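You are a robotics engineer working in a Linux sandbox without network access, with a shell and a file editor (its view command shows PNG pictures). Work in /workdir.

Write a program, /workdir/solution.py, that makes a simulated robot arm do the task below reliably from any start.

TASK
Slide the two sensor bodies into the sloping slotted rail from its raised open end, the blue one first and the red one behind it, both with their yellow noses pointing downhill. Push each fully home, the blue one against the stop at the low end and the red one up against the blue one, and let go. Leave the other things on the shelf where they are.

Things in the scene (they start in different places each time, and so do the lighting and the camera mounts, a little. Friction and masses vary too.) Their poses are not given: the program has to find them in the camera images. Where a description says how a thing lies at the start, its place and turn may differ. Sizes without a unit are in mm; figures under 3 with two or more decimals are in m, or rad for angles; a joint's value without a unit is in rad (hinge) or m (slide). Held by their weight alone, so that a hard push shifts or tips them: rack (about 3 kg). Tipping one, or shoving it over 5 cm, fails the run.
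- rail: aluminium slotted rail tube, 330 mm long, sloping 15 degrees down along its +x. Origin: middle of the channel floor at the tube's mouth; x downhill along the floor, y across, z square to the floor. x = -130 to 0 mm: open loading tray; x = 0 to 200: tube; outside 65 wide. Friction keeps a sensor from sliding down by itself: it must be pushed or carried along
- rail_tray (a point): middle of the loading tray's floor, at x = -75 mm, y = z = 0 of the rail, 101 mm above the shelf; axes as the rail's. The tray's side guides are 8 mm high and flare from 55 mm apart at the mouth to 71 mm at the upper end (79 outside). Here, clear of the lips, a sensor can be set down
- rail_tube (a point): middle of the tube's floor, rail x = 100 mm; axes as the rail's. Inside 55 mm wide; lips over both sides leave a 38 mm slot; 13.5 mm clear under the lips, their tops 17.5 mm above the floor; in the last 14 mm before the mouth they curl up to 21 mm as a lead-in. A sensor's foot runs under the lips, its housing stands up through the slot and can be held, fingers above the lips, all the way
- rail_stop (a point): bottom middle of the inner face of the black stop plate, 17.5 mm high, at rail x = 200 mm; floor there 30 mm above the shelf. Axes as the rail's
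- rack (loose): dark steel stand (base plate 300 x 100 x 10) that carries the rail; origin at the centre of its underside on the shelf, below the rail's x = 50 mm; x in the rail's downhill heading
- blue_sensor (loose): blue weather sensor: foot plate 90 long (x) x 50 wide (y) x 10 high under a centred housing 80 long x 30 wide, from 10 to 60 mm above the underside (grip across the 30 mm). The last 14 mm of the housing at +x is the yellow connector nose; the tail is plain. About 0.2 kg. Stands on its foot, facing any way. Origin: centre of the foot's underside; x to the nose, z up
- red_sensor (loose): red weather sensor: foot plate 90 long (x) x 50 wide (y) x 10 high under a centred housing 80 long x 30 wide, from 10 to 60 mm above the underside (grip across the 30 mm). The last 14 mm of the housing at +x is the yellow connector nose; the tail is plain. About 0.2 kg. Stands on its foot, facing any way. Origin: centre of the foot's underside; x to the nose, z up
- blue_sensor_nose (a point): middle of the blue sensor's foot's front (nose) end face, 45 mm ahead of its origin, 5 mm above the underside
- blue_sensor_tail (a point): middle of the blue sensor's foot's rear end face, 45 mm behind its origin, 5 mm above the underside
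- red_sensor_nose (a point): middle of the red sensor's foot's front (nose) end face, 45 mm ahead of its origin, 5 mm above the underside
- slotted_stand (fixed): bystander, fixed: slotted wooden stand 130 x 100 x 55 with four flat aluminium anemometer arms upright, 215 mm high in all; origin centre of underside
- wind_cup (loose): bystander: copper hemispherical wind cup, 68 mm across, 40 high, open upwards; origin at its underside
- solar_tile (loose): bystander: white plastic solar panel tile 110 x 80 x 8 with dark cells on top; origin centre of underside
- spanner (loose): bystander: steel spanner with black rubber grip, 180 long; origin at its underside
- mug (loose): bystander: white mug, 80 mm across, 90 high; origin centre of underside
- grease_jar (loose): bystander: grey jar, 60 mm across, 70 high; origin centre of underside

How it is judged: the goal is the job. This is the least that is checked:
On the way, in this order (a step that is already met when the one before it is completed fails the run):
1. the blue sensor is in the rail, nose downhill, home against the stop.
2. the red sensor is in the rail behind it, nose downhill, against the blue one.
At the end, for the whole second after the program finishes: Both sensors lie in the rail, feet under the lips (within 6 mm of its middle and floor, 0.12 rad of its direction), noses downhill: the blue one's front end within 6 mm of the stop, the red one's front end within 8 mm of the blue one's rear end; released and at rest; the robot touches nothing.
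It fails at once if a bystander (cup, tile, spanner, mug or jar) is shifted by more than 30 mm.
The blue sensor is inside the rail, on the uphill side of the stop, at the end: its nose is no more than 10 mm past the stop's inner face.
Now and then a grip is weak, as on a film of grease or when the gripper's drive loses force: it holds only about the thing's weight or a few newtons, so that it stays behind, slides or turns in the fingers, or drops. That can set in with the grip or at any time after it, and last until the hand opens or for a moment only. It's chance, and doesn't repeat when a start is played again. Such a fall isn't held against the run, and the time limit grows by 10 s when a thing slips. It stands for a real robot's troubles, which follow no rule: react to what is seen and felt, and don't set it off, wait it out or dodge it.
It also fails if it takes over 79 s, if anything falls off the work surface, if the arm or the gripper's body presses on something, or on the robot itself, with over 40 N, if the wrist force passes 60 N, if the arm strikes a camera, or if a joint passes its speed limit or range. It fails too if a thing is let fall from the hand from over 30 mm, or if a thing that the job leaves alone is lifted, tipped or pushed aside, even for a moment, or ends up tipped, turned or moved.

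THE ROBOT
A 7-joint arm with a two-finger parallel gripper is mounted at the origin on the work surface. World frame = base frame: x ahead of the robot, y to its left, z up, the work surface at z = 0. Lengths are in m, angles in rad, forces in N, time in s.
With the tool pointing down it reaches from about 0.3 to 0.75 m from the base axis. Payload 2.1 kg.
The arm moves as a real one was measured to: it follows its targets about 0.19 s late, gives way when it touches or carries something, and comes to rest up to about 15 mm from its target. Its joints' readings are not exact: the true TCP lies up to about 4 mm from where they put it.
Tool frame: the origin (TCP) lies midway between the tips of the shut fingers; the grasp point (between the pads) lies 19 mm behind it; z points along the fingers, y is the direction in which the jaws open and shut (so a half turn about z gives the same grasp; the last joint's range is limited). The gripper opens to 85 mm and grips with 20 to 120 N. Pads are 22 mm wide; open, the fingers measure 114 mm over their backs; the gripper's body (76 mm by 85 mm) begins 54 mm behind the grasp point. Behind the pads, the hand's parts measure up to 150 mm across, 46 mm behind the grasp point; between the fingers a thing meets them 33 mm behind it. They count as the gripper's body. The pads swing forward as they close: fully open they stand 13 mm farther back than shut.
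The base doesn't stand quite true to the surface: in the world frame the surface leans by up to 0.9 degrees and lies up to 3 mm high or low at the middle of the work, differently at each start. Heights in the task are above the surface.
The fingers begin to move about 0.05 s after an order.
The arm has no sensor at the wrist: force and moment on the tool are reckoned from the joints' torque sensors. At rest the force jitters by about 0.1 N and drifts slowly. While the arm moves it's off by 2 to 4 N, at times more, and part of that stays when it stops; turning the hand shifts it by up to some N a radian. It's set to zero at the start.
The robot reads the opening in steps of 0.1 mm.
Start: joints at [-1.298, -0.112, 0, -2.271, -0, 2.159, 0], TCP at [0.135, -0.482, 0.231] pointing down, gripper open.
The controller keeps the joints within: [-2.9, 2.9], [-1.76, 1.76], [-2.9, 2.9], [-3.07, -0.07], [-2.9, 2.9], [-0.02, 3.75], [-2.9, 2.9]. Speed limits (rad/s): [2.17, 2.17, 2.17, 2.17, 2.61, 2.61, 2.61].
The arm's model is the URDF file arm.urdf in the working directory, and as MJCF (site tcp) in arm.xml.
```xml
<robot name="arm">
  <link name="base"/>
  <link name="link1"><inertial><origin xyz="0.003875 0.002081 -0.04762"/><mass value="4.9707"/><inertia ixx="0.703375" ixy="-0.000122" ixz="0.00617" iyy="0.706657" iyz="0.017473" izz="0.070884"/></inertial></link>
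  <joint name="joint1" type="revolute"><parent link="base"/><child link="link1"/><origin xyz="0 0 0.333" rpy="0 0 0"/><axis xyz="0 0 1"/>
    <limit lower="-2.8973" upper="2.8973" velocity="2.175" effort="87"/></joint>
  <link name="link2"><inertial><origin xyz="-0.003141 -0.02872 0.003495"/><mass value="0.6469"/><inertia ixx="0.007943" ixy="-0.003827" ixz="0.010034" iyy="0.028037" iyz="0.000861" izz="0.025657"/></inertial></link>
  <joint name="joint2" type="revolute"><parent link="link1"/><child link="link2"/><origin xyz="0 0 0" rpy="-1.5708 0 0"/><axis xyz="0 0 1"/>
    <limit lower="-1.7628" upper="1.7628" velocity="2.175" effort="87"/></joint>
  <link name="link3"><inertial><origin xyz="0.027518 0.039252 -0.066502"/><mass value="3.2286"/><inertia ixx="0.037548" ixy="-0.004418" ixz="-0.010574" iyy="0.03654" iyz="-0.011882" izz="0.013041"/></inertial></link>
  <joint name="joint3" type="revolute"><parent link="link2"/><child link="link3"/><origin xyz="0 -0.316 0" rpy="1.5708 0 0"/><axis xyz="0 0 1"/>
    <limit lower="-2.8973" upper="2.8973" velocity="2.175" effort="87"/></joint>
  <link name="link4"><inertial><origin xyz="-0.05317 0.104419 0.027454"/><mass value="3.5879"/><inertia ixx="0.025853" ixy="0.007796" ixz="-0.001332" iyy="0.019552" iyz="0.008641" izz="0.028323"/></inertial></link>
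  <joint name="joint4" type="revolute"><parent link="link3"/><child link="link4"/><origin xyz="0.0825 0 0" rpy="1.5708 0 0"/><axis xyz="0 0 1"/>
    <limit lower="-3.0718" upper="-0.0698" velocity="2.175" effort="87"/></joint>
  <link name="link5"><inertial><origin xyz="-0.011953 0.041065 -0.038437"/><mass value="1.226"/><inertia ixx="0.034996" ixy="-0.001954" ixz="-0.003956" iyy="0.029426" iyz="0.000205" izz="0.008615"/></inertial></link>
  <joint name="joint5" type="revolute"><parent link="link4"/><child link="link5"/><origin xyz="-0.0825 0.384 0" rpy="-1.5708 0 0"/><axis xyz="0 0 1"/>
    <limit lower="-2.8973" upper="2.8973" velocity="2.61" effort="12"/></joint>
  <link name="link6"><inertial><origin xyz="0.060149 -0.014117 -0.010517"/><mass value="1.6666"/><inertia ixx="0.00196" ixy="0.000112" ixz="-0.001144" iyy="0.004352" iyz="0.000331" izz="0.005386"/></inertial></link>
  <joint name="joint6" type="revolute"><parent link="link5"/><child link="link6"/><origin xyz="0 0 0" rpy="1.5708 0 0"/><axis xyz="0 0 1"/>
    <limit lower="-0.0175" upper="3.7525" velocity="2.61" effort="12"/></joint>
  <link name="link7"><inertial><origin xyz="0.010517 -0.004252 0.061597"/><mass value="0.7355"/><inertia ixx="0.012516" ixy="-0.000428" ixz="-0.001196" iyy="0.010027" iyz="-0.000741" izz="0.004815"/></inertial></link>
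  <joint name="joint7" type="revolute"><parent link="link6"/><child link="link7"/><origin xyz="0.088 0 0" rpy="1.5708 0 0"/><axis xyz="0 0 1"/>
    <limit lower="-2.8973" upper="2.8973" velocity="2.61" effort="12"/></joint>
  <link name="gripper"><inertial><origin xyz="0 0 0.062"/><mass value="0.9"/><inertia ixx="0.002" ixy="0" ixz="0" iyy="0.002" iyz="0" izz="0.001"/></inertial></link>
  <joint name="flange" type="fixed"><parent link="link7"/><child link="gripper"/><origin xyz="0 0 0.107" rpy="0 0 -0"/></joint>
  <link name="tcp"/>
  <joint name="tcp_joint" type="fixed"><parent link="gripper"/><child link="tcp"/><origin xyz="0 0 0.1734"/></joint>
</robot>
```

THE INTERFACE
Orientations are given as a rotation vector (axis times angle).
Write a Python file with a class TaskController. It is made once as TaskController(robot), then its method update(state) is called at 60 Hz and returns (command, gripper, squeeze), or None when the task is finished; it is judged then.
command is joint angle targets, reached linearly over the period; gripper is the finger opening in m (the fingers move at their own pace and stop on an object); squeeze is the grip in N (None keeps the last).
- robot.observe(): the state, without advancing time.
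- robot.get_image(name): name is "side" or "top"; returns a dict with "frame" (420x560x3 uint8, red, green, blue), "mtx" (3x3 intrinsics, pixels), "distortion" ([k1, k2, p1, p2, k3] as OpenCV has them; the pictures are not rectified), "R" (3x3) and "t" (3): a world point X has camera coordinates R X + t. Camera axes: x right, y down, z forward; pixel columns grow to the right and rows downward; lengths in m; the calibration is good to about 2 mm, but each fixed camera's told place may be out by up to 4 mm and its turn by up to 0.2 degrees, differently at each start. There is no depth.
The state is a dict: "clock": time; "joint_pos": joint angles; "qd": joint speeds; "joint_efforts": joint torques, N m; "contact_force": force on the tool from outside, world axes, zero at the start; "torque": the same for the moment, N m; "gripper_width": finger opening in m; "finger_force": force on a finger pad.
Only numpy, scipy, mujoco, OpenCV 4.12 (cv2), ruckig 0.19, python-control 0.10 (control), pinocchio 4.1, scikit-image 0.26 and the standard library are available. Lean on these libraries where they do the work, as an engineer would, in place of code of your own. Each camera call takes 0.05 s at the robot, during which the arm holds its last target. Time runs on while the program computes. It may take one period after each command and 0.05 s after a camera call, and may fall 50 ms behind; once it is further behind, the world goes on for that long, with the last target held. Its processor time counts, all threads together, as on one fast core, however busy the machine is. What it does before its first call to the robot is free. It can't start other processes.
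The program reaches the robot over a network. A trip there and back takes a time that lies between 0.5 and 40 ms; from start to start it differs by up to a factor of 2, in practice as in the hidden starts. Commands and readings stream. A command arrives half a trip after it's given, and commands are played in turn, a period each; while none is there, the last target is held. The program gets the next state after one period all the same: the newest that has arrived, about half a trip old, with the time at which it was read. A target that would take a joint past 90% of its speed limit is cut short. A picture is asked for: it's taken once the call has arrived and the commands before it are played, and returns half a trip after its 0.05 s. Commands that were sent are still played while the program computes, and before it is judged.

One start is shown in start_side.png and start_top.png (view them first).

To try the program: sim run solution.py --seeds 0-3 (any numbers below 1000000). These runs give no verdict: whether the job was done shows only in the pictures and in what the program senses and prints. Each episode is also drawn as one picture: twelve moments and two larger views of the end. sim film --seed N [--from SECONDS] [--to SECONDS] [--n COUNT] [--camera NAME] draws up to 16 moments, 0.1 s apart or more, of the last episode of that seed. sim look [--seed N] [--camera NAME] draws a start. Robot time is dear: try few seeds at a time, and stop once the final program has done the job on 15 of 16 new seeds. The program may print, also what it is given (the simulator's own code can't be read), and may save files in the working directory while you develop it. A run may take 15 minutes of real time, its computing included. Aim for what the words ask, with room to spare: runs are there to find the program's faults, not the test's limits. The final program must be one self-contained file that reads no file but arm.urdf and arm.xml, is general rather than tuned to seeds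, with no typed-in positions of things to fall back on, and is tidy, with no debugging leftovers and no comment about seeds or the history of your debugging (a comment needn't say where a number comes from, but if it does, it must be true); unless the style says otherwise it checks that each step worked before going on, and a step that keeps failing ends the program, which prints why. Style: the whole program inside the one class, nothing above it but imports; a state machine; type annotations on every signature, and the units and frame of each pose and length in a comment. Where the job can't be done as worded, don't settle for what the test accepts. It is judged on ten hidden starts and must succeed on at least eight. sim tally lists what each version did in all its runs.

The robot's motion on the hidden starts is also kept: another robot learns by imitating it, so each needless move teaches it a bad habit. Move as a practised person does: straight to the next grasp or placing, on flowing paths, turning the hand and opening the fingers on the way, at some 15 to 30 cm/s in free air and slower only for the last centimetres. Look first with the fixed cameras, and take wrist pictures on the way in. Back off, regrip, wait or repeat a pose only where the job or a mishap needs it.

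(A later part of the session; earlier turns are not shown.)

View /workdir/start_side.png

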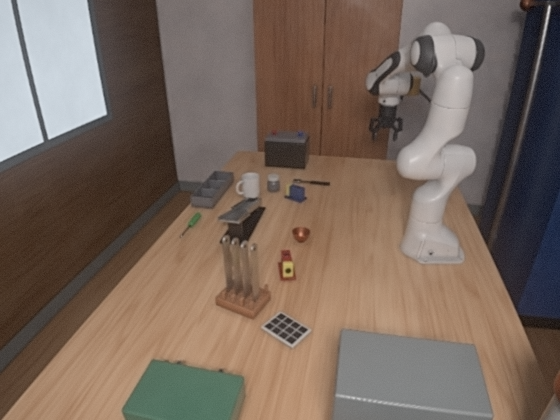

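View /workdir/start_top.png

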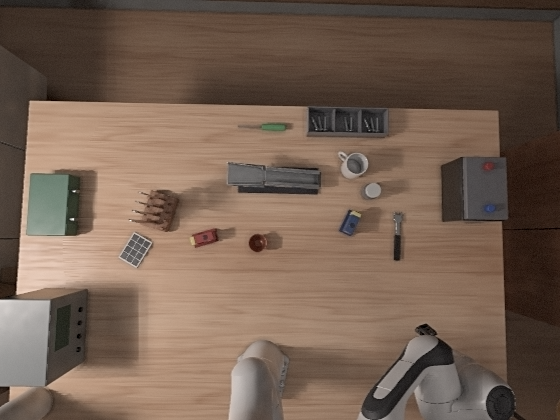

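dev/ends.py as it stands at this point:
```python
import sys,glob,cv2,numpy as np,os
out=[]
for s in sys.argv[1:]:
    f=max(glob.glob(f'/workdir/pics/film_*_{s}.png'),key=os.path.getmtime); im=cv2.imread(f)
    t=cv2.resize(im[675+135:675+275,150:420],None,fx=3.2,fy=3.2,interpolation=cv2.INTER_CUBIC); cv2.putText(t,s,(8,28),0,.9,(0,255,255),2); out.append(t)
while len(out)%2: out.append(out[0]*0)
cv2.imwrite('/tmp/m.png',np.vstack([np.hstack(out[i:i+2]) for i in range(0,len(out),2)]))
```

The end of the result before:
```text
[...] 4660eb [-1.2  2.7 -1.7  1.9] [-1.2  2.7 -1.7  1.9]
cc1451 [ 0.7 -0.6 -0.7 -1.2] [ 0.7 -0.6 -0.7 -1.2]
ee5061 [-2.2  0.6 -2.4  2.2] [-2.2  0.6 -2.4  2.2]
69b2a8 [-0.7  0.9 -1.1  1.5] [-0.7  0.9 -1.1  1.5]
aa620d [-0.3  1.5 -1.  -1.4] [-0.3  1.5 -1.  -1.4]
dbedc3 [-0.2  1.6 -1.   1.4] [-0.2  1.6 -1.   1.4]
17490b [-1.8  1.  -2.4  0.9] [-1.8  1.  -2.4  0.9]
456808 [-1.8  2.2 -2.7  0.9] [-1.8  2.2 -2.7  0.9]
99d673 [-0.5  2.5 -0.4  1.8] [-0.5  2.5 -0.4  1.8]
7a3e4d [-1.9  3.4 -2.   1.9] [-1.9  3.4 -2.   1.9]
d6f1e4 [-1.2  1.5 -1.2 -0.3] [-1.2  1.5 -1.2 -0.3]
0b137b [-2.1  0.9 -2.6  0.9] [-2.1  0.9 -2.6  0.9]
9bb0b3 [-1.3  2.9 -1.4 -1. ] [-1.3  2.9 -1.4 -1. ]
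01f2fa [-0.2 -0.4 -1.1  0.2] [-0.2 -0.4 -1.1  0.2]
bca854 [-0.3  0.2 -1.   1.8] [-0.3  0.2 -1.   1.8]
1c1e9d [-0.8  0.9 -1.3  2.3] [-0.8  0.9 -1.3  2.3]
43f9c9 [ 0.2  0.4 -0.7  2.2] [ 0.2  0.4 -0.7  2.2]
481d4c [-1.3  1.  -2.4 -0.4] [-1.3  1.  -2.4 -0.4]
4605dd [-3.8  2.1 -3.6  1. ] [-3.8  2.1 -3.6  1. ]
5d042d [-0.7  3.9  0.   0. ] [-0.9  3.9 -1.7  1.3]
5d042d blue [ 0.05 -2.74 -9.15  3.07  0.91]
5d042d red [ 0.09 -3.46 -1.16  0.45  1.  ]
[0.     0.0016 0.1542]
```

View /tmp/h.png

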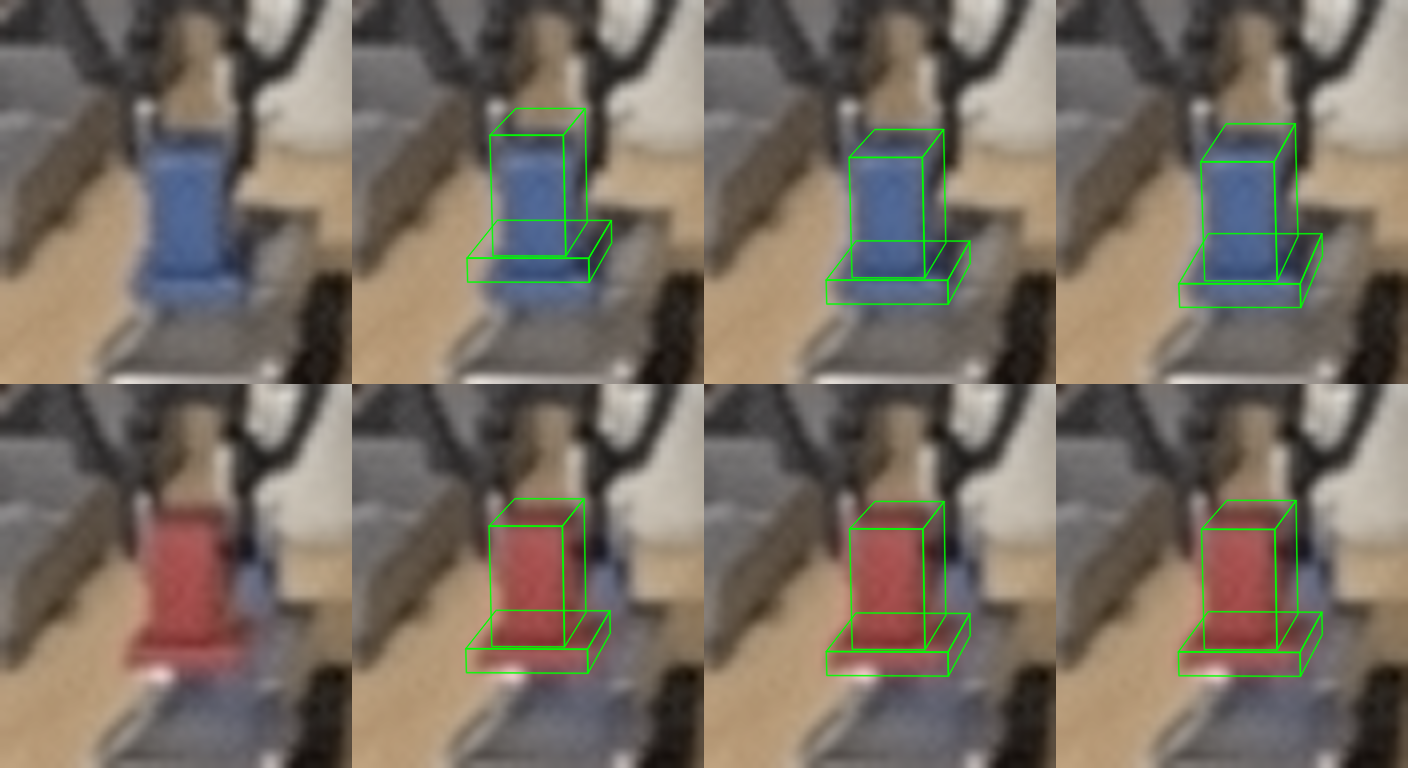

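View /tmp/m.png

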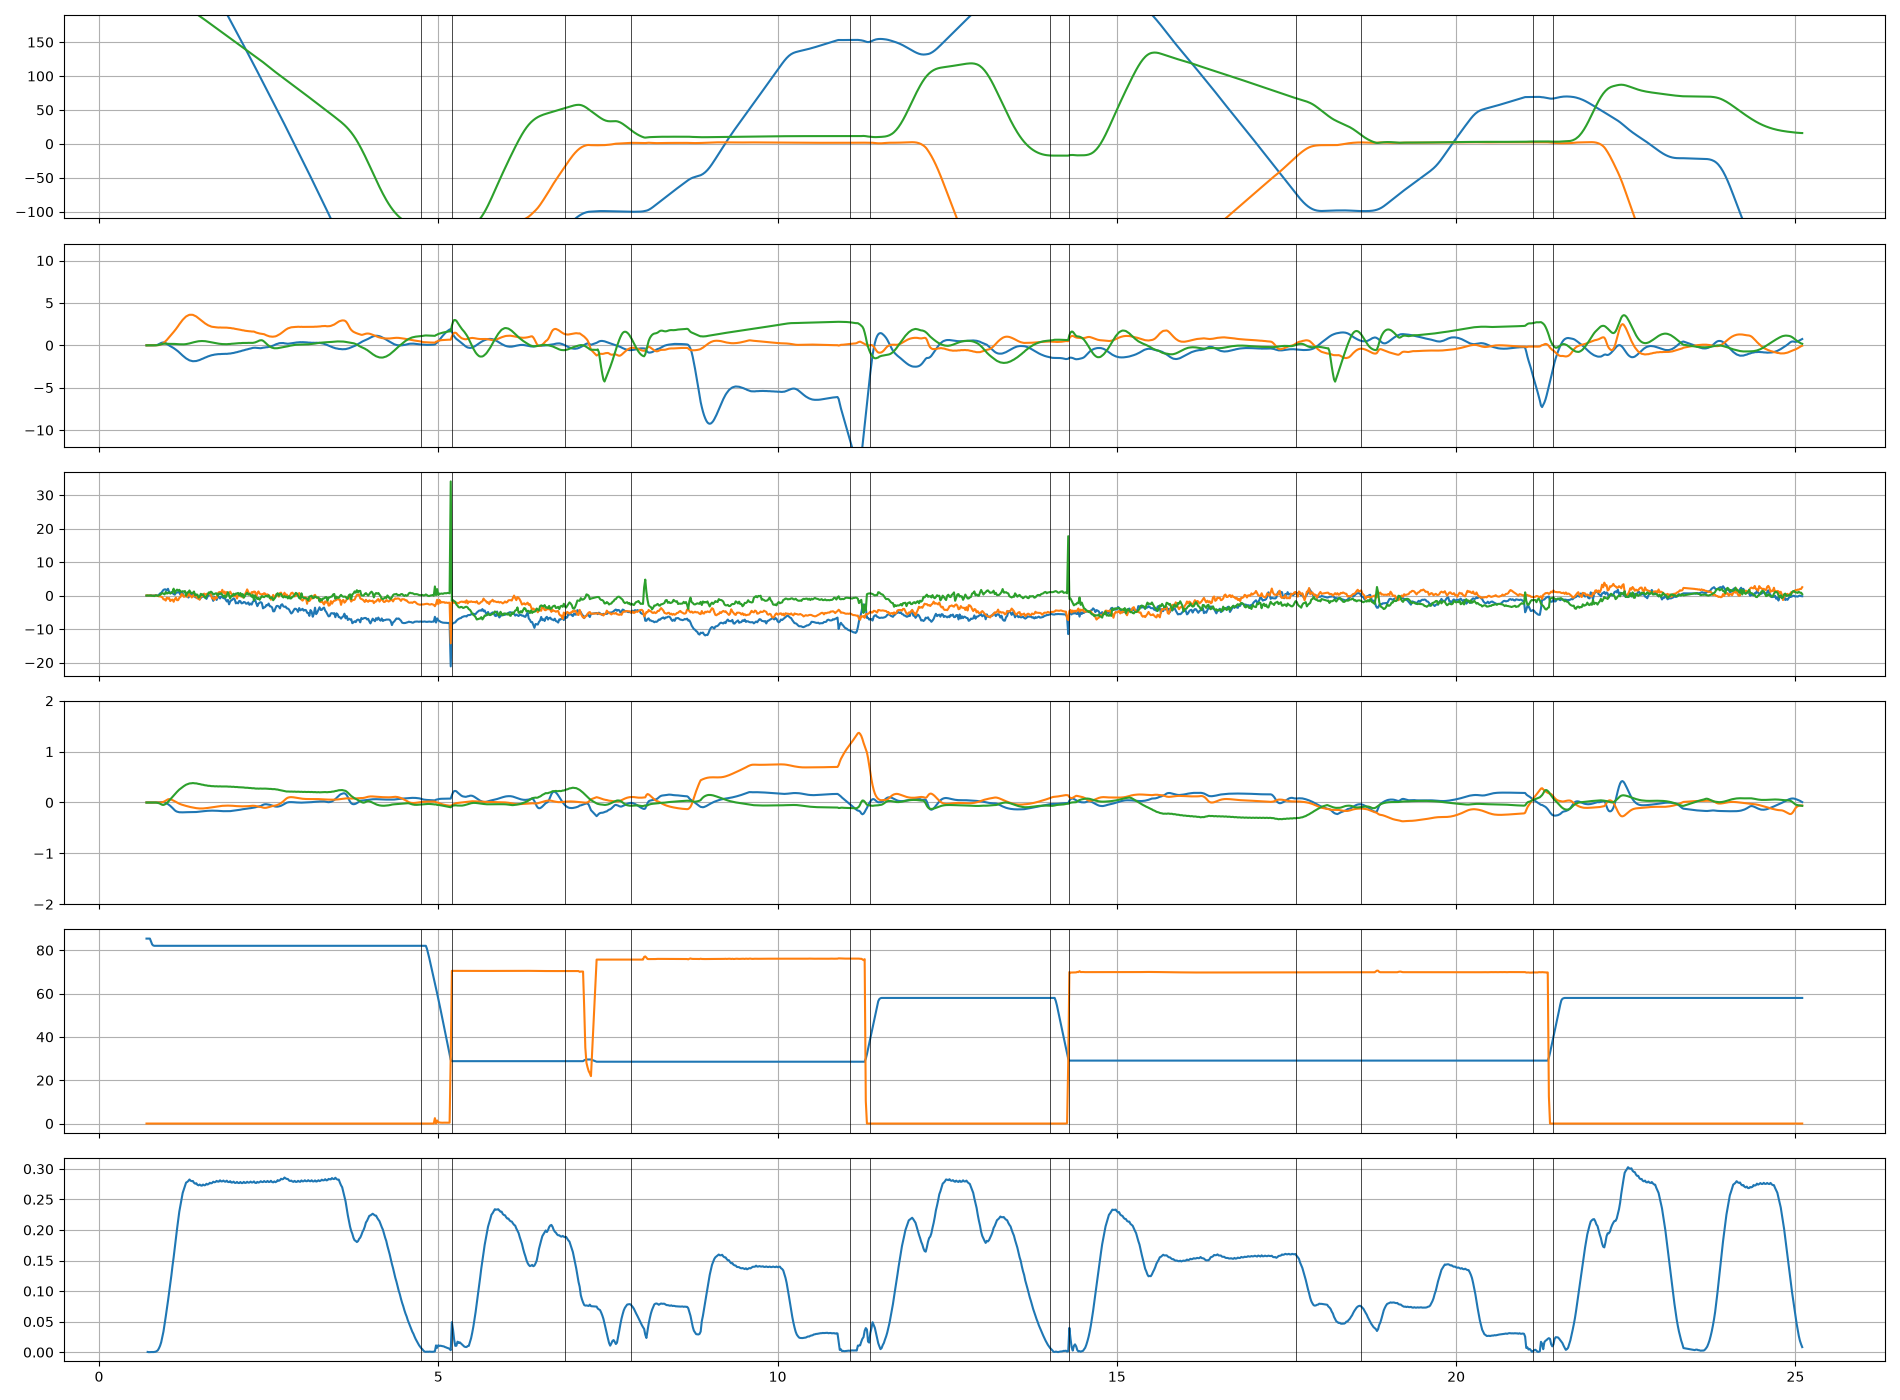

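```bash
cd /workdir && sed -n 225,375p solution.py; sed -n 845,965p solution.py; grep -n -i "seed\|debug\|todo\|open(" solution.py
```

```text

    def _release(self) -> Generator[None, None, str]:
        """Lets go of a sensor that is home and turns to the next."""
        self.felt_home.add(self.colour)
        self.sensors[self.colour] = self._rail() @ self._pose([self._home_x(self.colour), 0, 0])
        if not (yield from self._let_go()):
            return self._give_up("the fingers do not open")
        later = self.ORDER[self.ORDER.index(self.colour) + 1:]
        waiting = [colour for colour in later if colour not in self.felt_home]
        return self._try(waiting[0], "reach") if waiting else "inspect"

    def _inspect(self) -> Generator[None, None, str]:
        """Withdraws from the top camera's line of sight and decides what is left to do."""
        if not (yield from self._let_go()):
            return self._give_up("the fingers do not open")
        fallen = self.previous not in ("slide", "release", "back_off", "set_down")
        near_base = np.linalg.norm(self.hand[:2]) < 0.52  # m: no room to draw back far enough
        yield from self._withdraw(0.30 if fallen else 0.42, swing=fallen and near_base)
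        if not self._look_again(fallen):  # the arm may be hiding one
            yield from self._withdraw(0.30, swing=True)
            if not self._look_again(fallen=True):
                return self._give_up("a sensor cannot be found standing or lying within reach")
        for colour in self.ORDER:
            if not self._is_home(colour):
                return self._try(colour, "reach")
        print("Both sensors are home.")
        return "done"

    def _regrip(self) -> Generator[None, None, str]:
        """Opens the fingers a little, to close them anew."""
        if not (yield from self._open(self.grip_width + 0.012)):
            return self._give_up("the fingers do not open")
        return self._try(self.colour, "grasp")

    def _set_down(self) -> Generator[None, None, str]:
        """Lowers the held sensor until it touches the tray, so that it can be let go."""
        yield from self._lower_to(self._hand_in_rail(self._landing_x(), -0.008))
        return "inspect"

    def _back_off(self) -> Generator[None, None, str]:
        """Draws a sensor that caught at the mouth back to where the tray is wide."""
        self._move([(self._hand_in_rail(-0.08, -0.002), self.GENTLE)], 0.3)
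        yield from self._hold_until(0)
        self._halt()
        return "inspect"

    def _stand_up(self) -> Generator[None, None, str]:
        """Takes a fallen sensor, held by its foot's rim, to a bare spot and tips it on its foot."""
        upper = np.sign(self.grip[1, 3])  # +1 if the sensor's +y side is the upper one
        x, y = self._bare_spot(upper * self.facing)
        heading = np.arctan2(y, x) + np.pi * (self.facing < 0)
        lean = upper * np.radians(28)  # from here its weight brings it down on its foot
        edge = self._pose([x, y, self.rack[2, 3]], heading, 0, lean)  # the foot's lower edge
        landed = self._hand_on(edge @ self._pose([0, upper * 0.025, 0]), self.facing)
        up = np.eye(6)[2]
        self._lift_and_go(np.r_[landed[:2], self._travel_z(), landed[3:]])
        self._move([(landed + 0.015 * up, 0.15)], 0.6)
        if not (yield from self._hold_until(0)):
            return self._mishap("it slipped out of the fingers", "inspect")
        yield from self._lower_to(landed - 0.012 * up)
        if not (yield from self._open(self.grip_width + 0.012)):
            return self._give_up("the fingers do not open")
        back = np.r_[self._pose(landed[:3], *landed[3:])[:3, 2], 0, 0, 0]
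        self._move([(self._goal() + 0.07 * back, 0.1)], 0.3)
        return "inspect"

    # ------------------------------------------------------------------ steps shared by states

    def _try(self, colour: str, next_state: str) -> str:
        """Starts another attempt on a sensor, unless there have been too many."""
        self.colour = colour
        self.tries[colour] += 1
        if self.tries[colour] > self.MAX_TRIES:
            return self._give_up(f"the {colour} sensor is not home after {self.MAX_TRIES} tries")
        return next_state

    def _mishap(self, reason: str, next_state: str) -> str:
        print(f"{self.now['clock']:.1f} s, {self.colour} sensor: {reason}.")
        self._halt()
        return next_state

    @staticmethod
    def _give_up(reason: str) -> str:
        print(f"Giving up: {reason}.")
        return "failed"

    def _holding(self) -> bool:
        return self.now["gripper_width"] > self.grip_width - 0.005

    def _felt(self) -> np.ndarray:
        """The part of the force on the tool that is new in the last half second, N, world frame."""
        readings = np.array(self.forces)
        return np.median(readings[-5:], axis=0) - np.median(readings[:12], axis=0)

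    def _hold_until(self, periods_left: int) -> Generator[None, None, bool]:
        """Follows the plan until so much of it is left; False if the sensor is lost before."""
        while len(self.plan) > periods_left and self._holding():
            yield
        return self._holding()

    def _lift_and_go(self, target: np.ndarray) -> None:
        """Plans a lift to the height of a hand, rounding into the way there."""
        self.compliant = False
        lifted = self._goal()
        lifted[2] = max(target[2], lifted[2] + 0.03)
        self._move([(lifted, self.LIFT)], 0.6)
        self._move(self._route(target), 0.6)

    def _lower_to(self, limit: np.ndarray) -> Generator[None, None, None]:
        """Creeps down towards a hand until the held sensor is felt to touch."""
        self._move([(limit, self.CREEP)], 0.3)
        while len(self.plan) and self._holding() and self._felt()[2] < 3.5:
            yield
        self.compliant = True
        self._halt()

    def _open(self, opening: float) -> Generator[None, None, bool]:
        """Opens the fingers to a width, m; tells whether they came free of the sensor."""
        while self.compliant and len(self.plan) > 6:  # ease off first, or the arm springs forward
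            yield
        self.opening, self.loaded, self.compliant = opening, False, False
        deadline = self.now["clock"] + 1.5
        while self.now["gripper_width"] < self.grip_width + 0.008:
            if self.now["clock"] > deadline:
                return False
            yield
        return True

    def _let_go(self) -> Generator[None, None, bool]:
        """Opens the fingers and plans to lift them clear; tells whether they opened."""
        opened = yield from self._open(max(self.opening, self.grip_width + 2 * self.FINGER_GAP))
        lifted = self._goal()
        lifted[2] = max(lifted[2], self._travel_z() + 0.01)
        self._move([(lifted, self.LIFT)], 0.6)
        return opened

    def _withdraw(self, farthest: float, swing: bool) -> Generator[None, None, None]:
        """Draws the hand back to within a distance, m, of the base axis, and aside if asked."""
        away = self._goal()  # a hand
        radius = np.clip(np.linalg.norm(away[:2]) - 0.18, 0.30, farthest)
        azimuth = np.arctan2(away[1], away[0]) - swing * np.copysign(0.6, away[1])
        away[:2] = radius * np.cos(azimuth), radius * np.sin(azimuth)
        away[3:] = azimuth - np.clip(self._wrist_angle(away), -2.5, 2.5), 0, 0
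        self._move(self._route(away), 0.6)
        while len(self.plan):
            yield

    def _look_again(self, fallen: bool) -> bool:
        """Finds the rack and the sensors handled so far; the last one may have `fallen` over."""
        top = self._look("top")
        side = self._look("side") if fallen else None
        eye = self._apply(np.linalg.inv(sensor), view.eye)
        under_lips = self._in_channel(sensor) and self._in_rail(sensor[:3, 3])[0] > 0
        foot = self._box((-45, 45), (-19, 19) if under_lips else (-25, 25), (0, 10)), 1  # mm
        body = self._box((-40, 26), (-15, 15), (10, 60)), 1
        nose = self._box((26, 40), (-15, 15), (10, 60)), -1
        parts = [body, nose] if eye[0] > 0.026 else [nose, body]
        parts = [foot, *parts] if eye[2] > self.FOOT_HEIGHT else [*parts, foot]
        return np.array([box for box, _ in parts]), np.array([sign for _, sign in parts])

    def _sensor_misfit(self, view: SimpleNamespace, colour: str, guess: np.ndarray,
                       held: bool = False) -> Callable[[Optional[np.ndarray]], np.ndarray]:
        """Returns a function that compares the picture with a sensor drawn at a pose near `guess`.

        Given None, it draws the scene without that sensor. Each face's colour is fitted. The other
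        sensor is drawn too if it shows close by, and so is the near finger if the sensor is held.
        """
        boxes, groups = self._sensor_boxes(view, guess)
        window = self._window(view, self._apply(guess, boxes))
        farther, nearer = [], []
        for name, other in self.sensors.items():
            origins = np.array([other[:3, 3], guess[:3, 3]])
            if name != colour and np.linalg.norm(np.subtract(*self._project(view, origins))) < 40:
                other_boxes, signs = self._sensor_boxes(view, other)
                if np.argmin(np.linalg.norm(origins - view.eye, axis=1)) == 0:
                    nearer, groups = [*self._apply(other, other_boxes)], np.r_[groups, 2 * signs]
                else:
                    farther, groups = [*self._apply(other, other_boxes)], np.r_[2 * signs, groups]
        if held:
            side = np.sign(self._apply(np.linalg.inv(guess), view.eye)[1]) or 1.0
            finger = self._box((-11, 11), (15 * side, 25 * side), (32, 90))  # mm, sensor frame
            nearer.append(self._apply(guess, finger))
        groups = np.repeat(groups, 3)  # the faces of one group are of much the same colour
        alike = np.equal.outer(groups, groups)
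        evenness = 1.5 * (1.001 * np.eye(len(groups)) - alike / alike.sum(axis=1))

        def background(layer: np.ndarray) -> np.ndarray:
            levels = np.uint8(np.clip(100 * layer + 50, 0, 255))
            filled = cv2.inpaint(levels, self._coloured(view, window), 2, cv2.INPAINT_TELEA)
            return filled / 100 - 0.5

        paint, wood = view.paint[window], view.wood[window]
        tint = background(paint) if held else np.zeros_like(paint)  # the tray mirrors colours
        seen, behind = (np.dstack(layers).reshape(-1, 2) * [1, 0.3]
                        for layers in ((paint, wood), (tint, background(wood))))

        def misfit(pose: Optional[np.ndarray]) -> np.ndarray:
            own = self._apply(guess, 0 * boxes) if pose is None else self._apply(pose, boxes)
            cover = self._render(view, np.array([*farther, *own, *nearer]), window)
            cover = cover.reshape(len(seen), -1)
            faces = cover[:, :len(groups)]
            bare = seen - behind * (1 - cover.sum(axis=1, keepdims=True))
            shades = np.linalg.solve(faces.T @ faces + evenness, faces.T @ bare)
            shades[shades[:, 0] * groups < 0, 0] = 0
            return (bare - faces @ shades).ravel()

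        return misfit

    def _sensor_guesses(self, colour: str, top: SimpleNamespace,
                        fallen: bool) -> list[tuple[np.ndarray, np.ndarray]]:
        """The ways in which a sensor might rest on or near patches of its colour.

        Each is the pose of a frame on its support, under its middle, and its pose in that frame.
        """
        body = np.clip(-top.wood if colour == "blue" else top.paint * (top.wood > 0.3), 0, 1.5)
        plan = self._plan_view(top, body, 0.04) * self.in_reach
        yellow = cv2.blur(self._plan_view(top, np.maximum(-top.paint, 0), 0.04), (3, 3))
        postures = []
        for roll in (0, self.LYING_ROLL, -self.LYING_ROLL) if fallen else (0,):
            rolled = self._pose([0, 0, 0], 0, 0, roll)
            rim = self._apply(rolled, self._box((-45, 45), (-25, 25), (0, 10)))  # m, rolled foot
            postures.append(self._pose([0.006, -0.025 * rolled[1, 2], -rim[:, 2].min()]) @ rolled)
        guesses = []
        for cell in peak_local_max(cv2.blur(plan, (5, 5)), 7, threshold_rel=0.6, num_peaks=3):
            near = np.linalg.norm(self.grid - self.grid[tuple(cell)], axis=2) < 0.05
            points, weights = self.grid[near], plan[near] ** 2
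            middle = np.average(points, axis=0, weights=weights)  # m, world (x, y)
            axis = np.linalg.eigh(np.cov(points.T, aweights=weights))[1][:, 1]
            headings = [axis, -axis]
            if fallen:  # on its side it is nearly square, so go by where the nose shows
                headings.append(points[yellow[near].argmax()] - middle)
            ray = np.r_[middle, self.rack[2, 3] + 0.04] - top.eye  # m, world frame

            def under(support: np.ndarray) -> np.ndarray:
                """The support's (x, y, 0), m, beneath the patch."""
                eye, way = self._apply(np.linalg.inv(support), top.eye), ray @ support[:3, :3]
                return (eye + way * (0.04 - eye[2]) / way[2]) * [1, 1, 0]

            supports = [self._pose([0, 0, self.rack[2, 3]])]
            spot = under(self._rail())
            if self._over_rail(spot):
                lips = self._rail() @ self._pose([0, 0, self.LIPS_Z])
                supports = [self._rail(), lips] if fallen and spot[0] > -0.03 else [self._rail()]
            for support in supports:
                for x, y in headings @ support[:2, :2]:
                    frame = support @ self._pose(under(support), np.arctan2(y, x))
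                    guesses += [(frame, rest) for rest in postures]
        return guesses

    def _yellowness(self, top: SimpleNamespace, sensor: np.ndarray) -> float:
        """How yellow the picture is where a sensor's pose puts its nose; bare wood gives one."""
        nose = np.array([0.034, 0, 0.035]) + sensor[2, :3] * [0, 0.015, 0.025]  # m, sensor frame
        pixel = self._project(top, self._apply(sensor, nose[None])).T[::-1]
        return float(ndimage.map_coordinates(top.wood - 2 * top.paint, pixel, order=1)[0])

    def _find_sensor(self, colour: str, top: SimpleNamespace,
                     side: Optional[SimpleNamespace] = None) -> bool:
        """Updates a sensor's pose. With a side view, it may have fallen over or onto the lips."""
        found = []
        for guess, rest in self._sensor_guesses(colour, top, fallen=side is not None):
            misfit = self._sensor_misfit(top, colour, guess @ rest)
            frame, cost = self._fit(lambda pose: misfit(pose @ rest), guess, [0, 1, 3], 0.03, 0.1)
            gain, sensor = self._cost(misfit(None), 0.1) - cost, frame @ rest
            if side is not None:
                misfit = self._sensor_misfit(side, colour, sensor)
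                gain += self._cost(misfit(None), 0.1) - self._cost(misfit(sensor), 0.1)
            yellowness = self._yellowness(top, sensor)
            on_metal = self._over_rail(self._in_rail(sensor[:3, 3]))  # which pales the blurred nose
            if yellowness > (0.6 if on_metal else 1.1):
                odds = 1.08 if self._in_channel(sensor) else 1  # it seldom lands on top of the lips
                found.append((gain * odds * min(yellowness, 1.4), sensor))
        if found:
255:        if not (yield from self._open(self.grip_width + 0.012)):
285:        if not (yield from self._open(self.grip_width + 0.012)):
341:    def _open(self, opening: float) -> Generator[None, None, bool]:
355:        opened = yield from self._open(max(self.opening, self.grip_width + 2 * self.FINGER_GAP))
```

```bash
cd /workdir && md5sum solution.py && sim run solution.py --seeds 1016-1019 | grep -v drawn; python dev/ends.py 1016 1017 1018 1019
```

View /tmp/m.png

```text
a871c000a469992078667726f8aaca25  solution.py
seed 1016: ran (25.37 s, 0.58 s of it while the program computed)
  peaks (forces smoothed over 0.04 s; joint_speed as a share of its limit): {'wrist_N': 8.28, 'joint_speed': 0.61}
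  printed:
    Both sensors are home.
seed 1017: ran (23.19 s, 0.42 s of it while the program computed)
  peaks (forces smoothed over 0.04 s; joint_speed as a share of its limit): {'wrist_N': 7.33, 'joint_speed': 0.61}
  printed:
    Both sensors are home.
seed 1018: ran (24.36 s, 0.49 s of it while the program computed)
  peaks (forces smoothed over 0.04 s; joint_speed as a share of its limit): {'wrist_N': 7.17, 'joint_speed': 0.77}
  printed:
    Both sensors are home.
seed 1019: ran (25.76 s, 0.44 s of it while the program computed)
  peaks (forces smoothed over 0.04 s; joint_speed as a share of its limit): {'wrist_N': 9.08, 'joint_speed': 0.78}
  printed:
    Both sensors are home.
4 run
```

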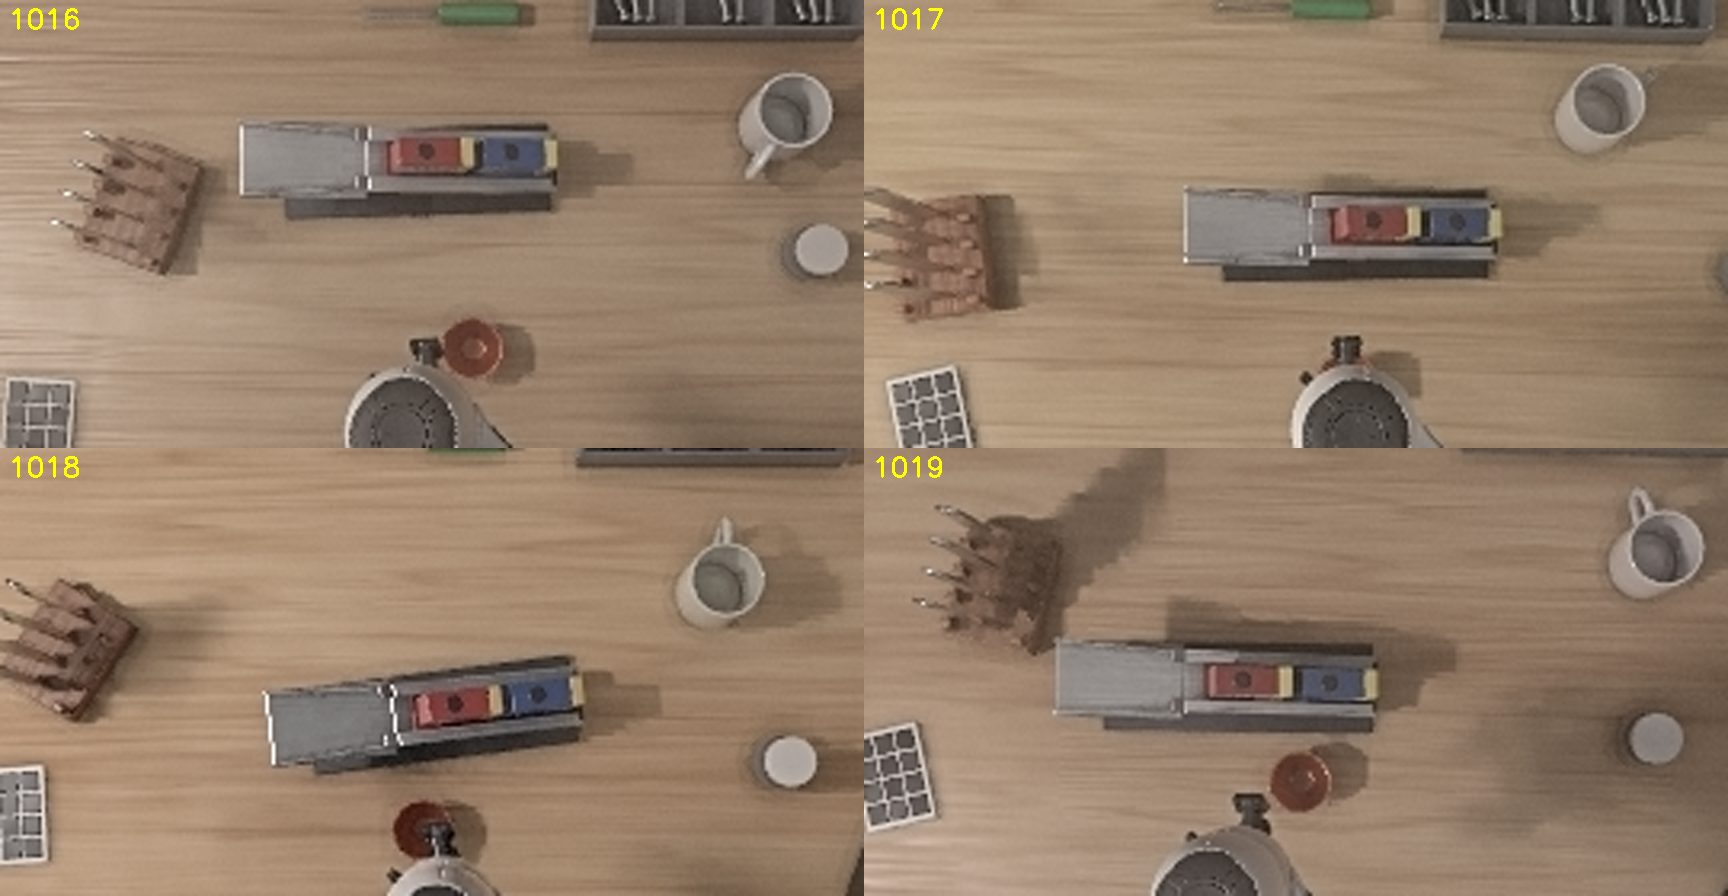

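```bash
cd /workdir && sim run solution.py --seeds 1020-1023 | grep -v drawn; python dev/ends.py 1020 1021 1022 1023
```

View /tmp/m.png

```text
seed 1020: ran (24.83 s, 0.57 s of it while the program computed)
  peaks (forces smoothed over 0.04 s; joint_speed as a share of its limit): {'wrist_N': 7.75, 'joint_speed': 0.76}
  printed:
    Both sensors are home.
seed 1021: ran (23.89 s, 0.48 s of it while the program computed)
  peaks (forces smoothed over 0.04 s; joint_speed as a share of its limit): {'wrist_N': 5.42, 'joint_speed': 0.61}
  printed:
    Both sensors are home.
seed 1022: ran (23.52 s, 0.52 s of it while the program computed)
  peaks (forces smoothed over 0.04 s; joint_speed as a share of its limit): {'wrist_N': 6.48, 'joint_speed': 0.65}
  printed:
    Both sensors are home.
seed 1023: ran (24.03 s, 0.57 s of it while the program computed)
  peaks (forces smoothed over 0.04 s; joint_speed as a share of its limit): {'wrist_N': 7.69, 'joint_speed': 0.55}
  printed:
    Both sensors are home.
4 run
```

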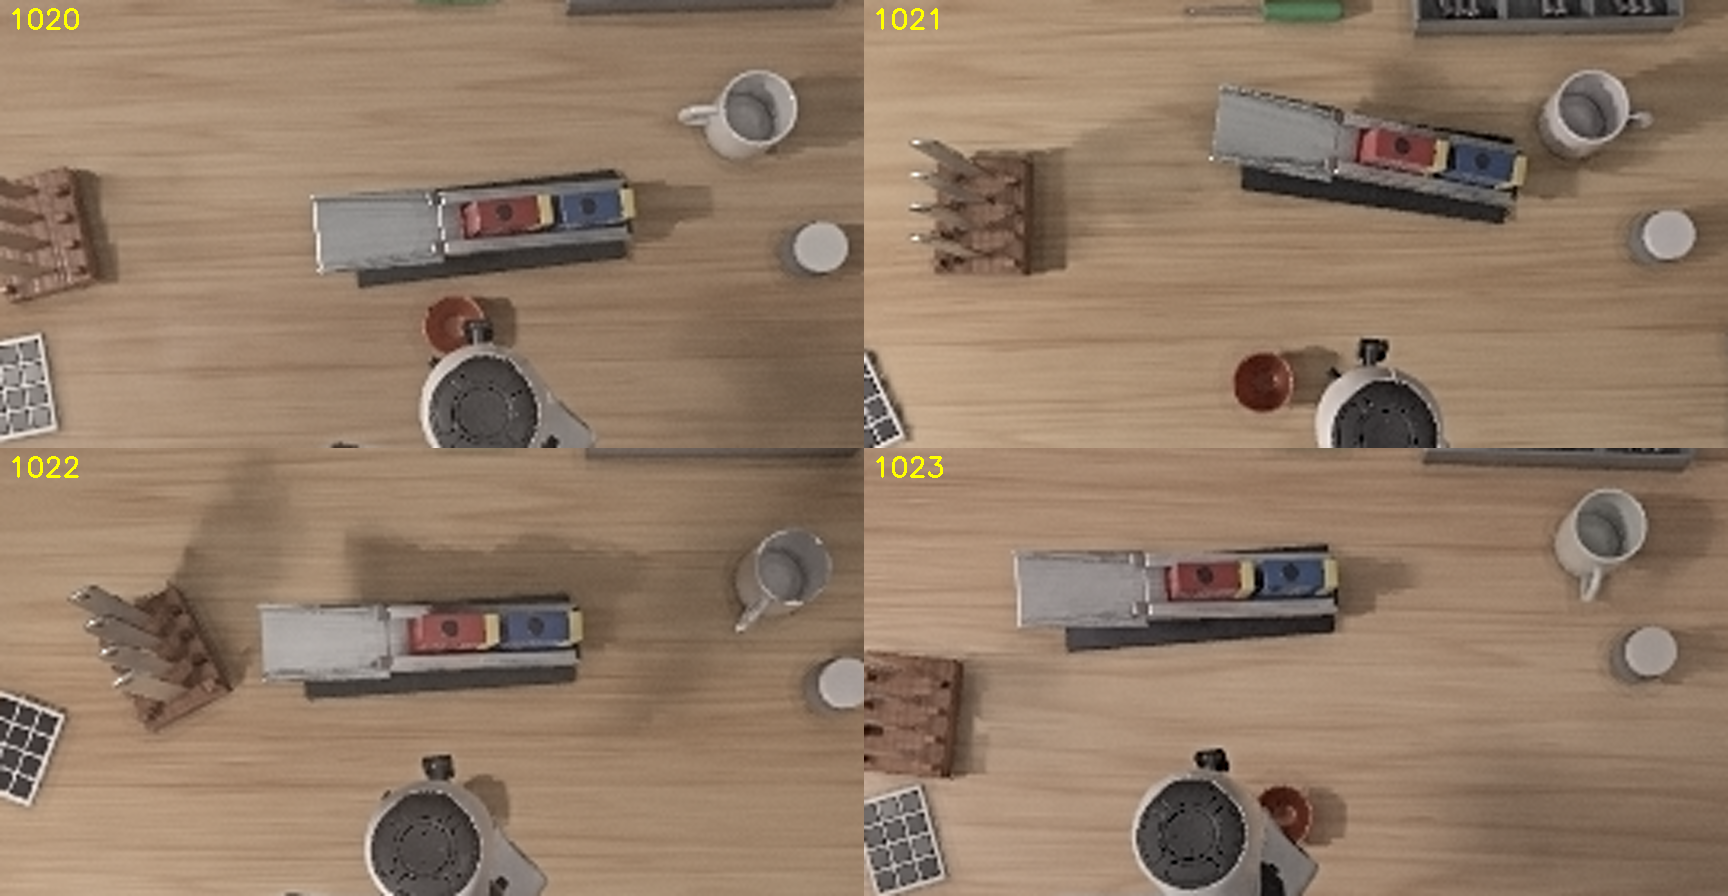

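```bash
cd /workdir && sim run solution.py --seeds 1024-1027 | grep -v drawn; python dev/ends.py 1024 1025 1026 1027
```

View /tmp/m.png

```text
seed 1024: ran (22.8 s, 0.55 s of it while the program computed)
  peaks (forces smoothed over 0.04 s; joint_speed as a share of its limit): {'wrist_N': 12.01, 'joint_speed': 0.63}
  printed:
    Both sensors are home.
seed 1025: ran (23.96 s, 0.57 s of it while the program computed)
  peaks (forces smoothed over 0.04 s; joint_speed as a share of its limit): {'wrist_N': 6.72, 'joint_speed': 0.78}
  printed:
    Both sensors are home.
seed 1026: ran (26.08 s, 0.58 s of it while the program computed)
  peaks (forces smoothed over 0.04 s; joint_speed as a share of its limit): {'wrist_N': 9.51, 'joint_speed': 0.63}
  printed:
    Both sensors are home.
seed 1027: ran (29.05 s, 0.92 s of it while the program computed)
  peaks (forces smoothed over 0.04 s; joint_speed as a share of its limit): {'wrist_N': 8.99, 'joint_speed': 0.54}
  printed:
    4.6 s, blue sensor: it slipped out of the fingers.
    Both sensors are home.
4 run
```

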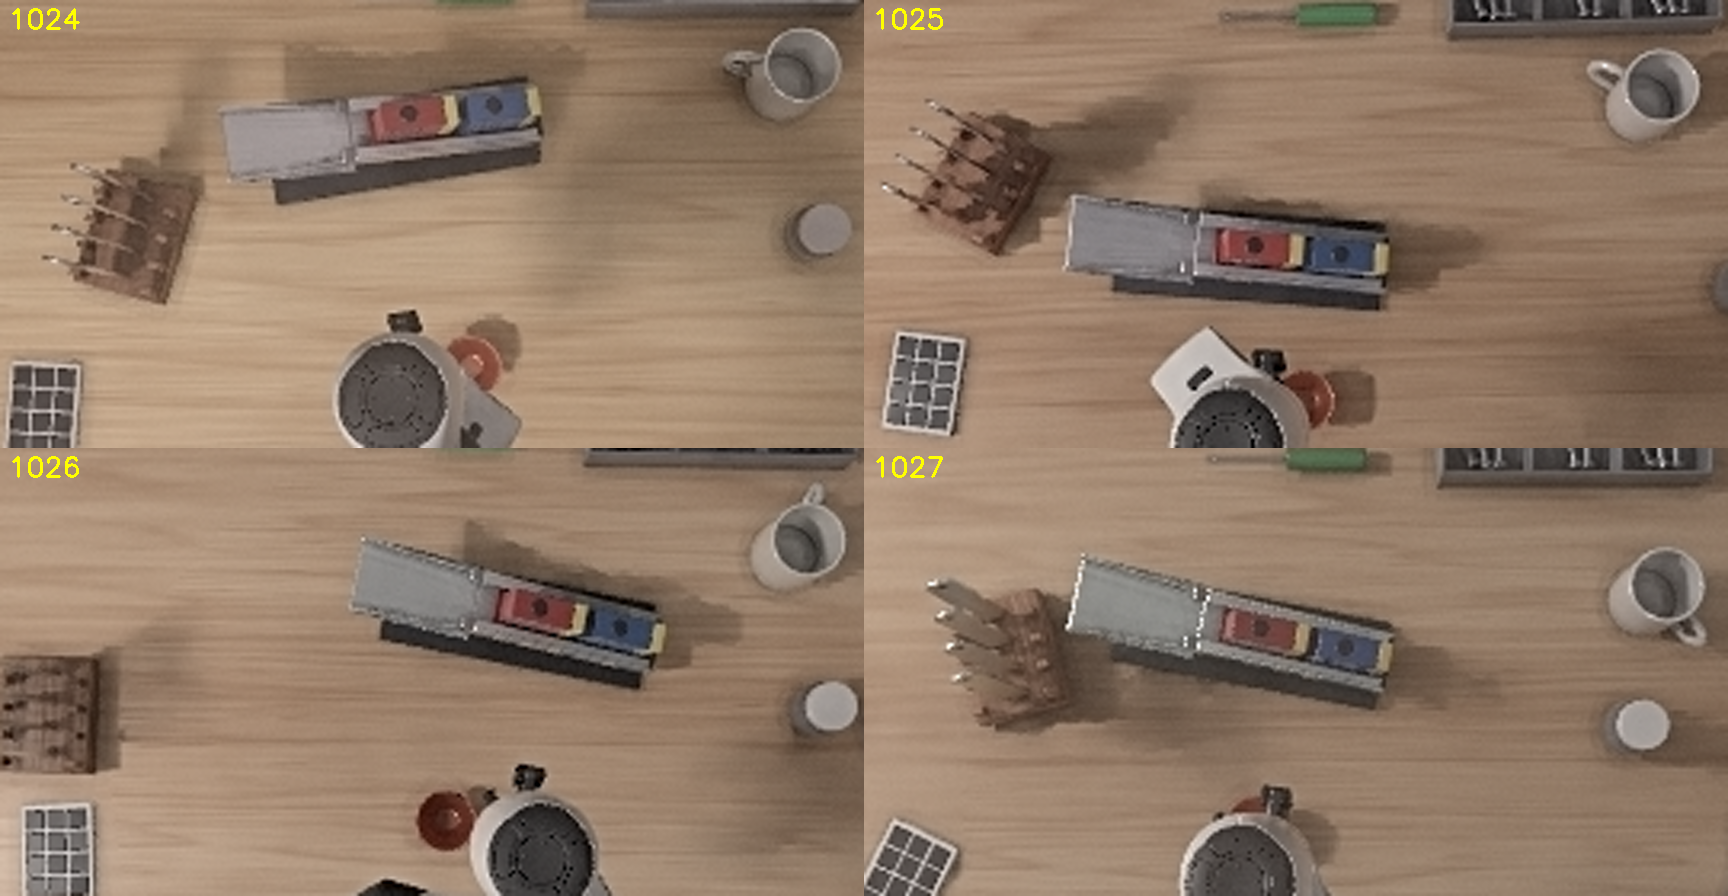

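```bash
cd /workdir && sim run solution.py --seeds 1028-1031 | grep -v drawn; python dev/ends.py 1028 1029 1030 1031; sim tally; md5sum solution.py; sim film --seed 1027 --from 3.4 --to 9.4 --n 16 --camera side
```

View /tmp/m.png

```text
seed 1028: ran (25.19 s, 0.54 s of it while the program computed)
  peaks (forces smoothed over 0.04 s; joint_speed as a share of its limit): {'wrist_N': 7.02, 'joint_speed': 0.75}
  printed:
    Both sensors are home.
seed 1029: ran (23.29 s, 0.54 s of it while the program computed)
  peaks (forces smoothed over 0.04 s; joint_speed as a share of its limit): {'wrist_N': 8.46, 'joint_speed': 0.52}
  printed:
    Both sensors are home.
seed 1030: ran (23.47 s, 0.68 s of it while the program computed)
  peaks (forces smoothed over 0.04 s; joint_speed as a share of its limit): {'wrist_N': 6.59, 'joint_speed': 0.59}
  printed:
    Both sensors are home.
seed 1031: ran (26.33 s, 0.51 s of it while the program computed)
  peaks (forces smoothed over 0.04 s; joint_speed as a share of its limit): {'wrist_N': 5.7, 'joint_speed': 0.76}
  printed:
    Both sensors are home.
4 run
version 1, dev/snap.py: 24 runs, on seeds 0-23; peak wrist force 0 N, highest fall 0 mm, largest shift of a thing to be left alone 0 mm
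version 2, dev/ident.py: 2 runs, on seeds 0-1; peak wrist force 2 N, highest fall 0 mm, largest shift of a thing to be left alone 0 mm
version 3, dev/wrap.py: 12 runs, on seeds 0-9; peak wrist force 13 N, highest fall 1 mm, largest shift of a thing to be left alone 0 mm
version 4, dev/wrap.py: 6 runs, on seeds 9,106,151,196,1001,1014; peak wrist force 10 N, highest fall 15 mm, largest shift of a thing to be left alone 0 mm
version 5, dev/fault.py: 3 runs, on seeds 10,13,19; peak wrist force 10 N, highest fall 134 mm, largest shift of a thing to be left alone 0 mm
version 6, dev/fault.py: 2 runs, on seeds 10,19; peak wrist force 11 N, highest fall 31 mm, largest shift of a thing to be left alone 0 mm
version 7, dev/fault.py: 4 runs, on seeds 10,12,23; peak wrist force 22 N, highest fall 1 mm, largest shift of a thing to be left alone 0 mm
version 8, solution.py: 4 runs, on seeds 1000-1003; peak wrist force 12 N, highest fall 1 mm, largest shift of a thing to be left alone 0 mm
version 9, solution.py: 12 runs, on seeds 1004-1015; peak wrist force 10 N, highest fall 1 mm, largest shift of a thing to be left alone 0 mm
version 10, solution.py as it stands: 16 runs, on seeds 1016-1031; peak wrist force 12 N, highest fall 1 mm, largest shift of a thing to be left alone 0 mm
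a871c000a469992078667726f8aaca25  solution.py
picture: /workdir/pics/part_7_1027.png
```

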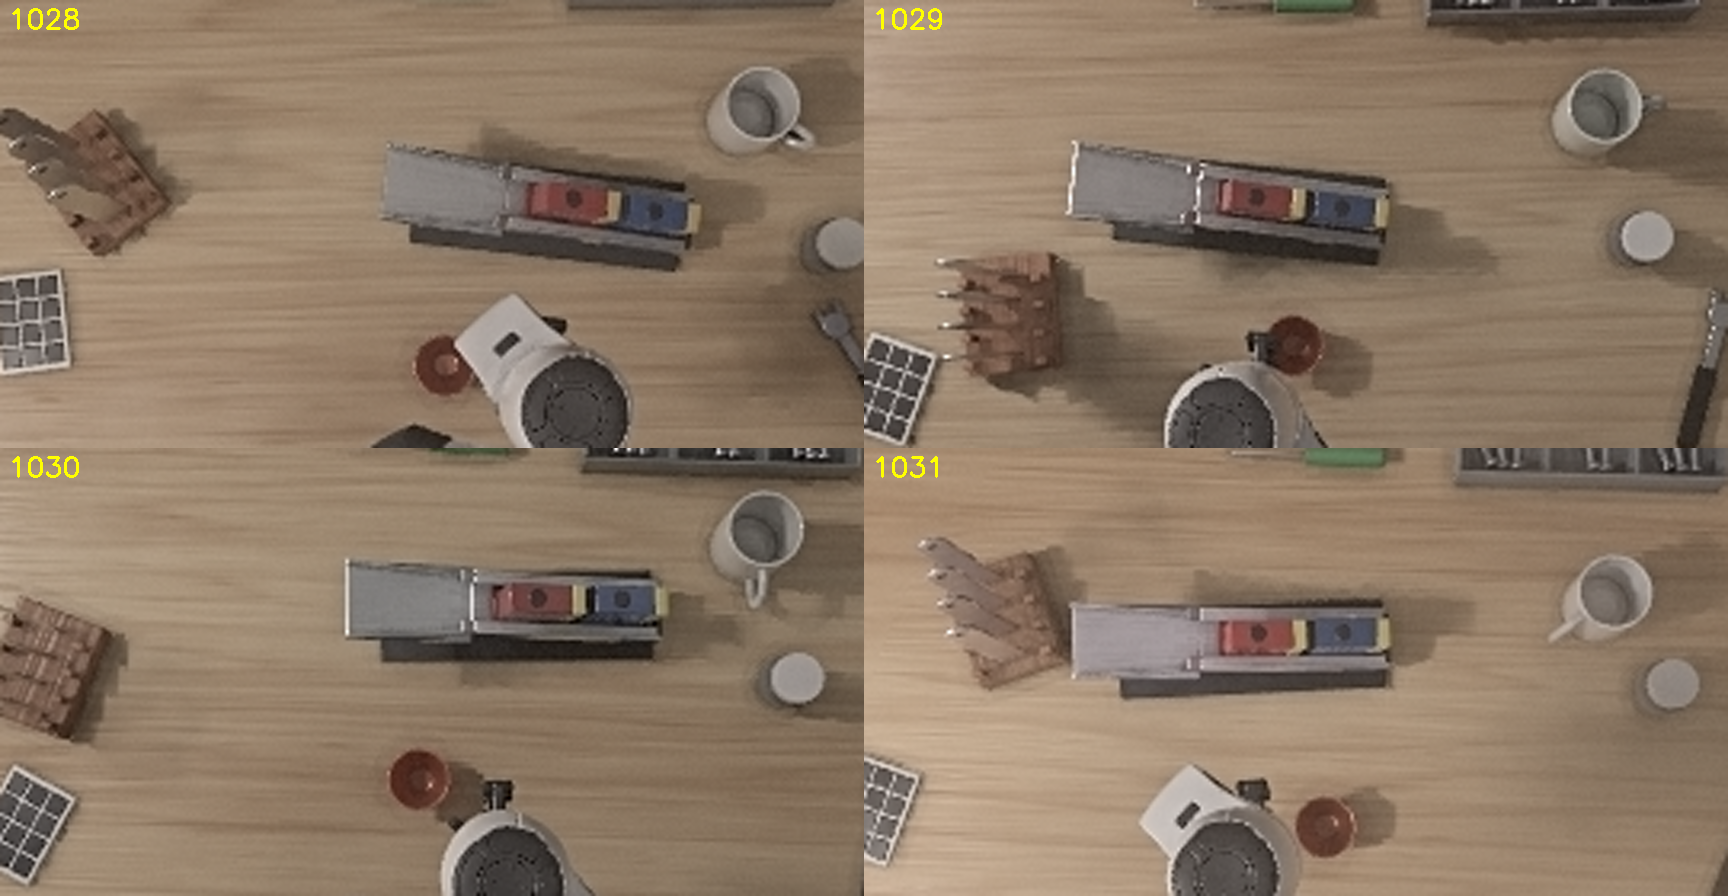

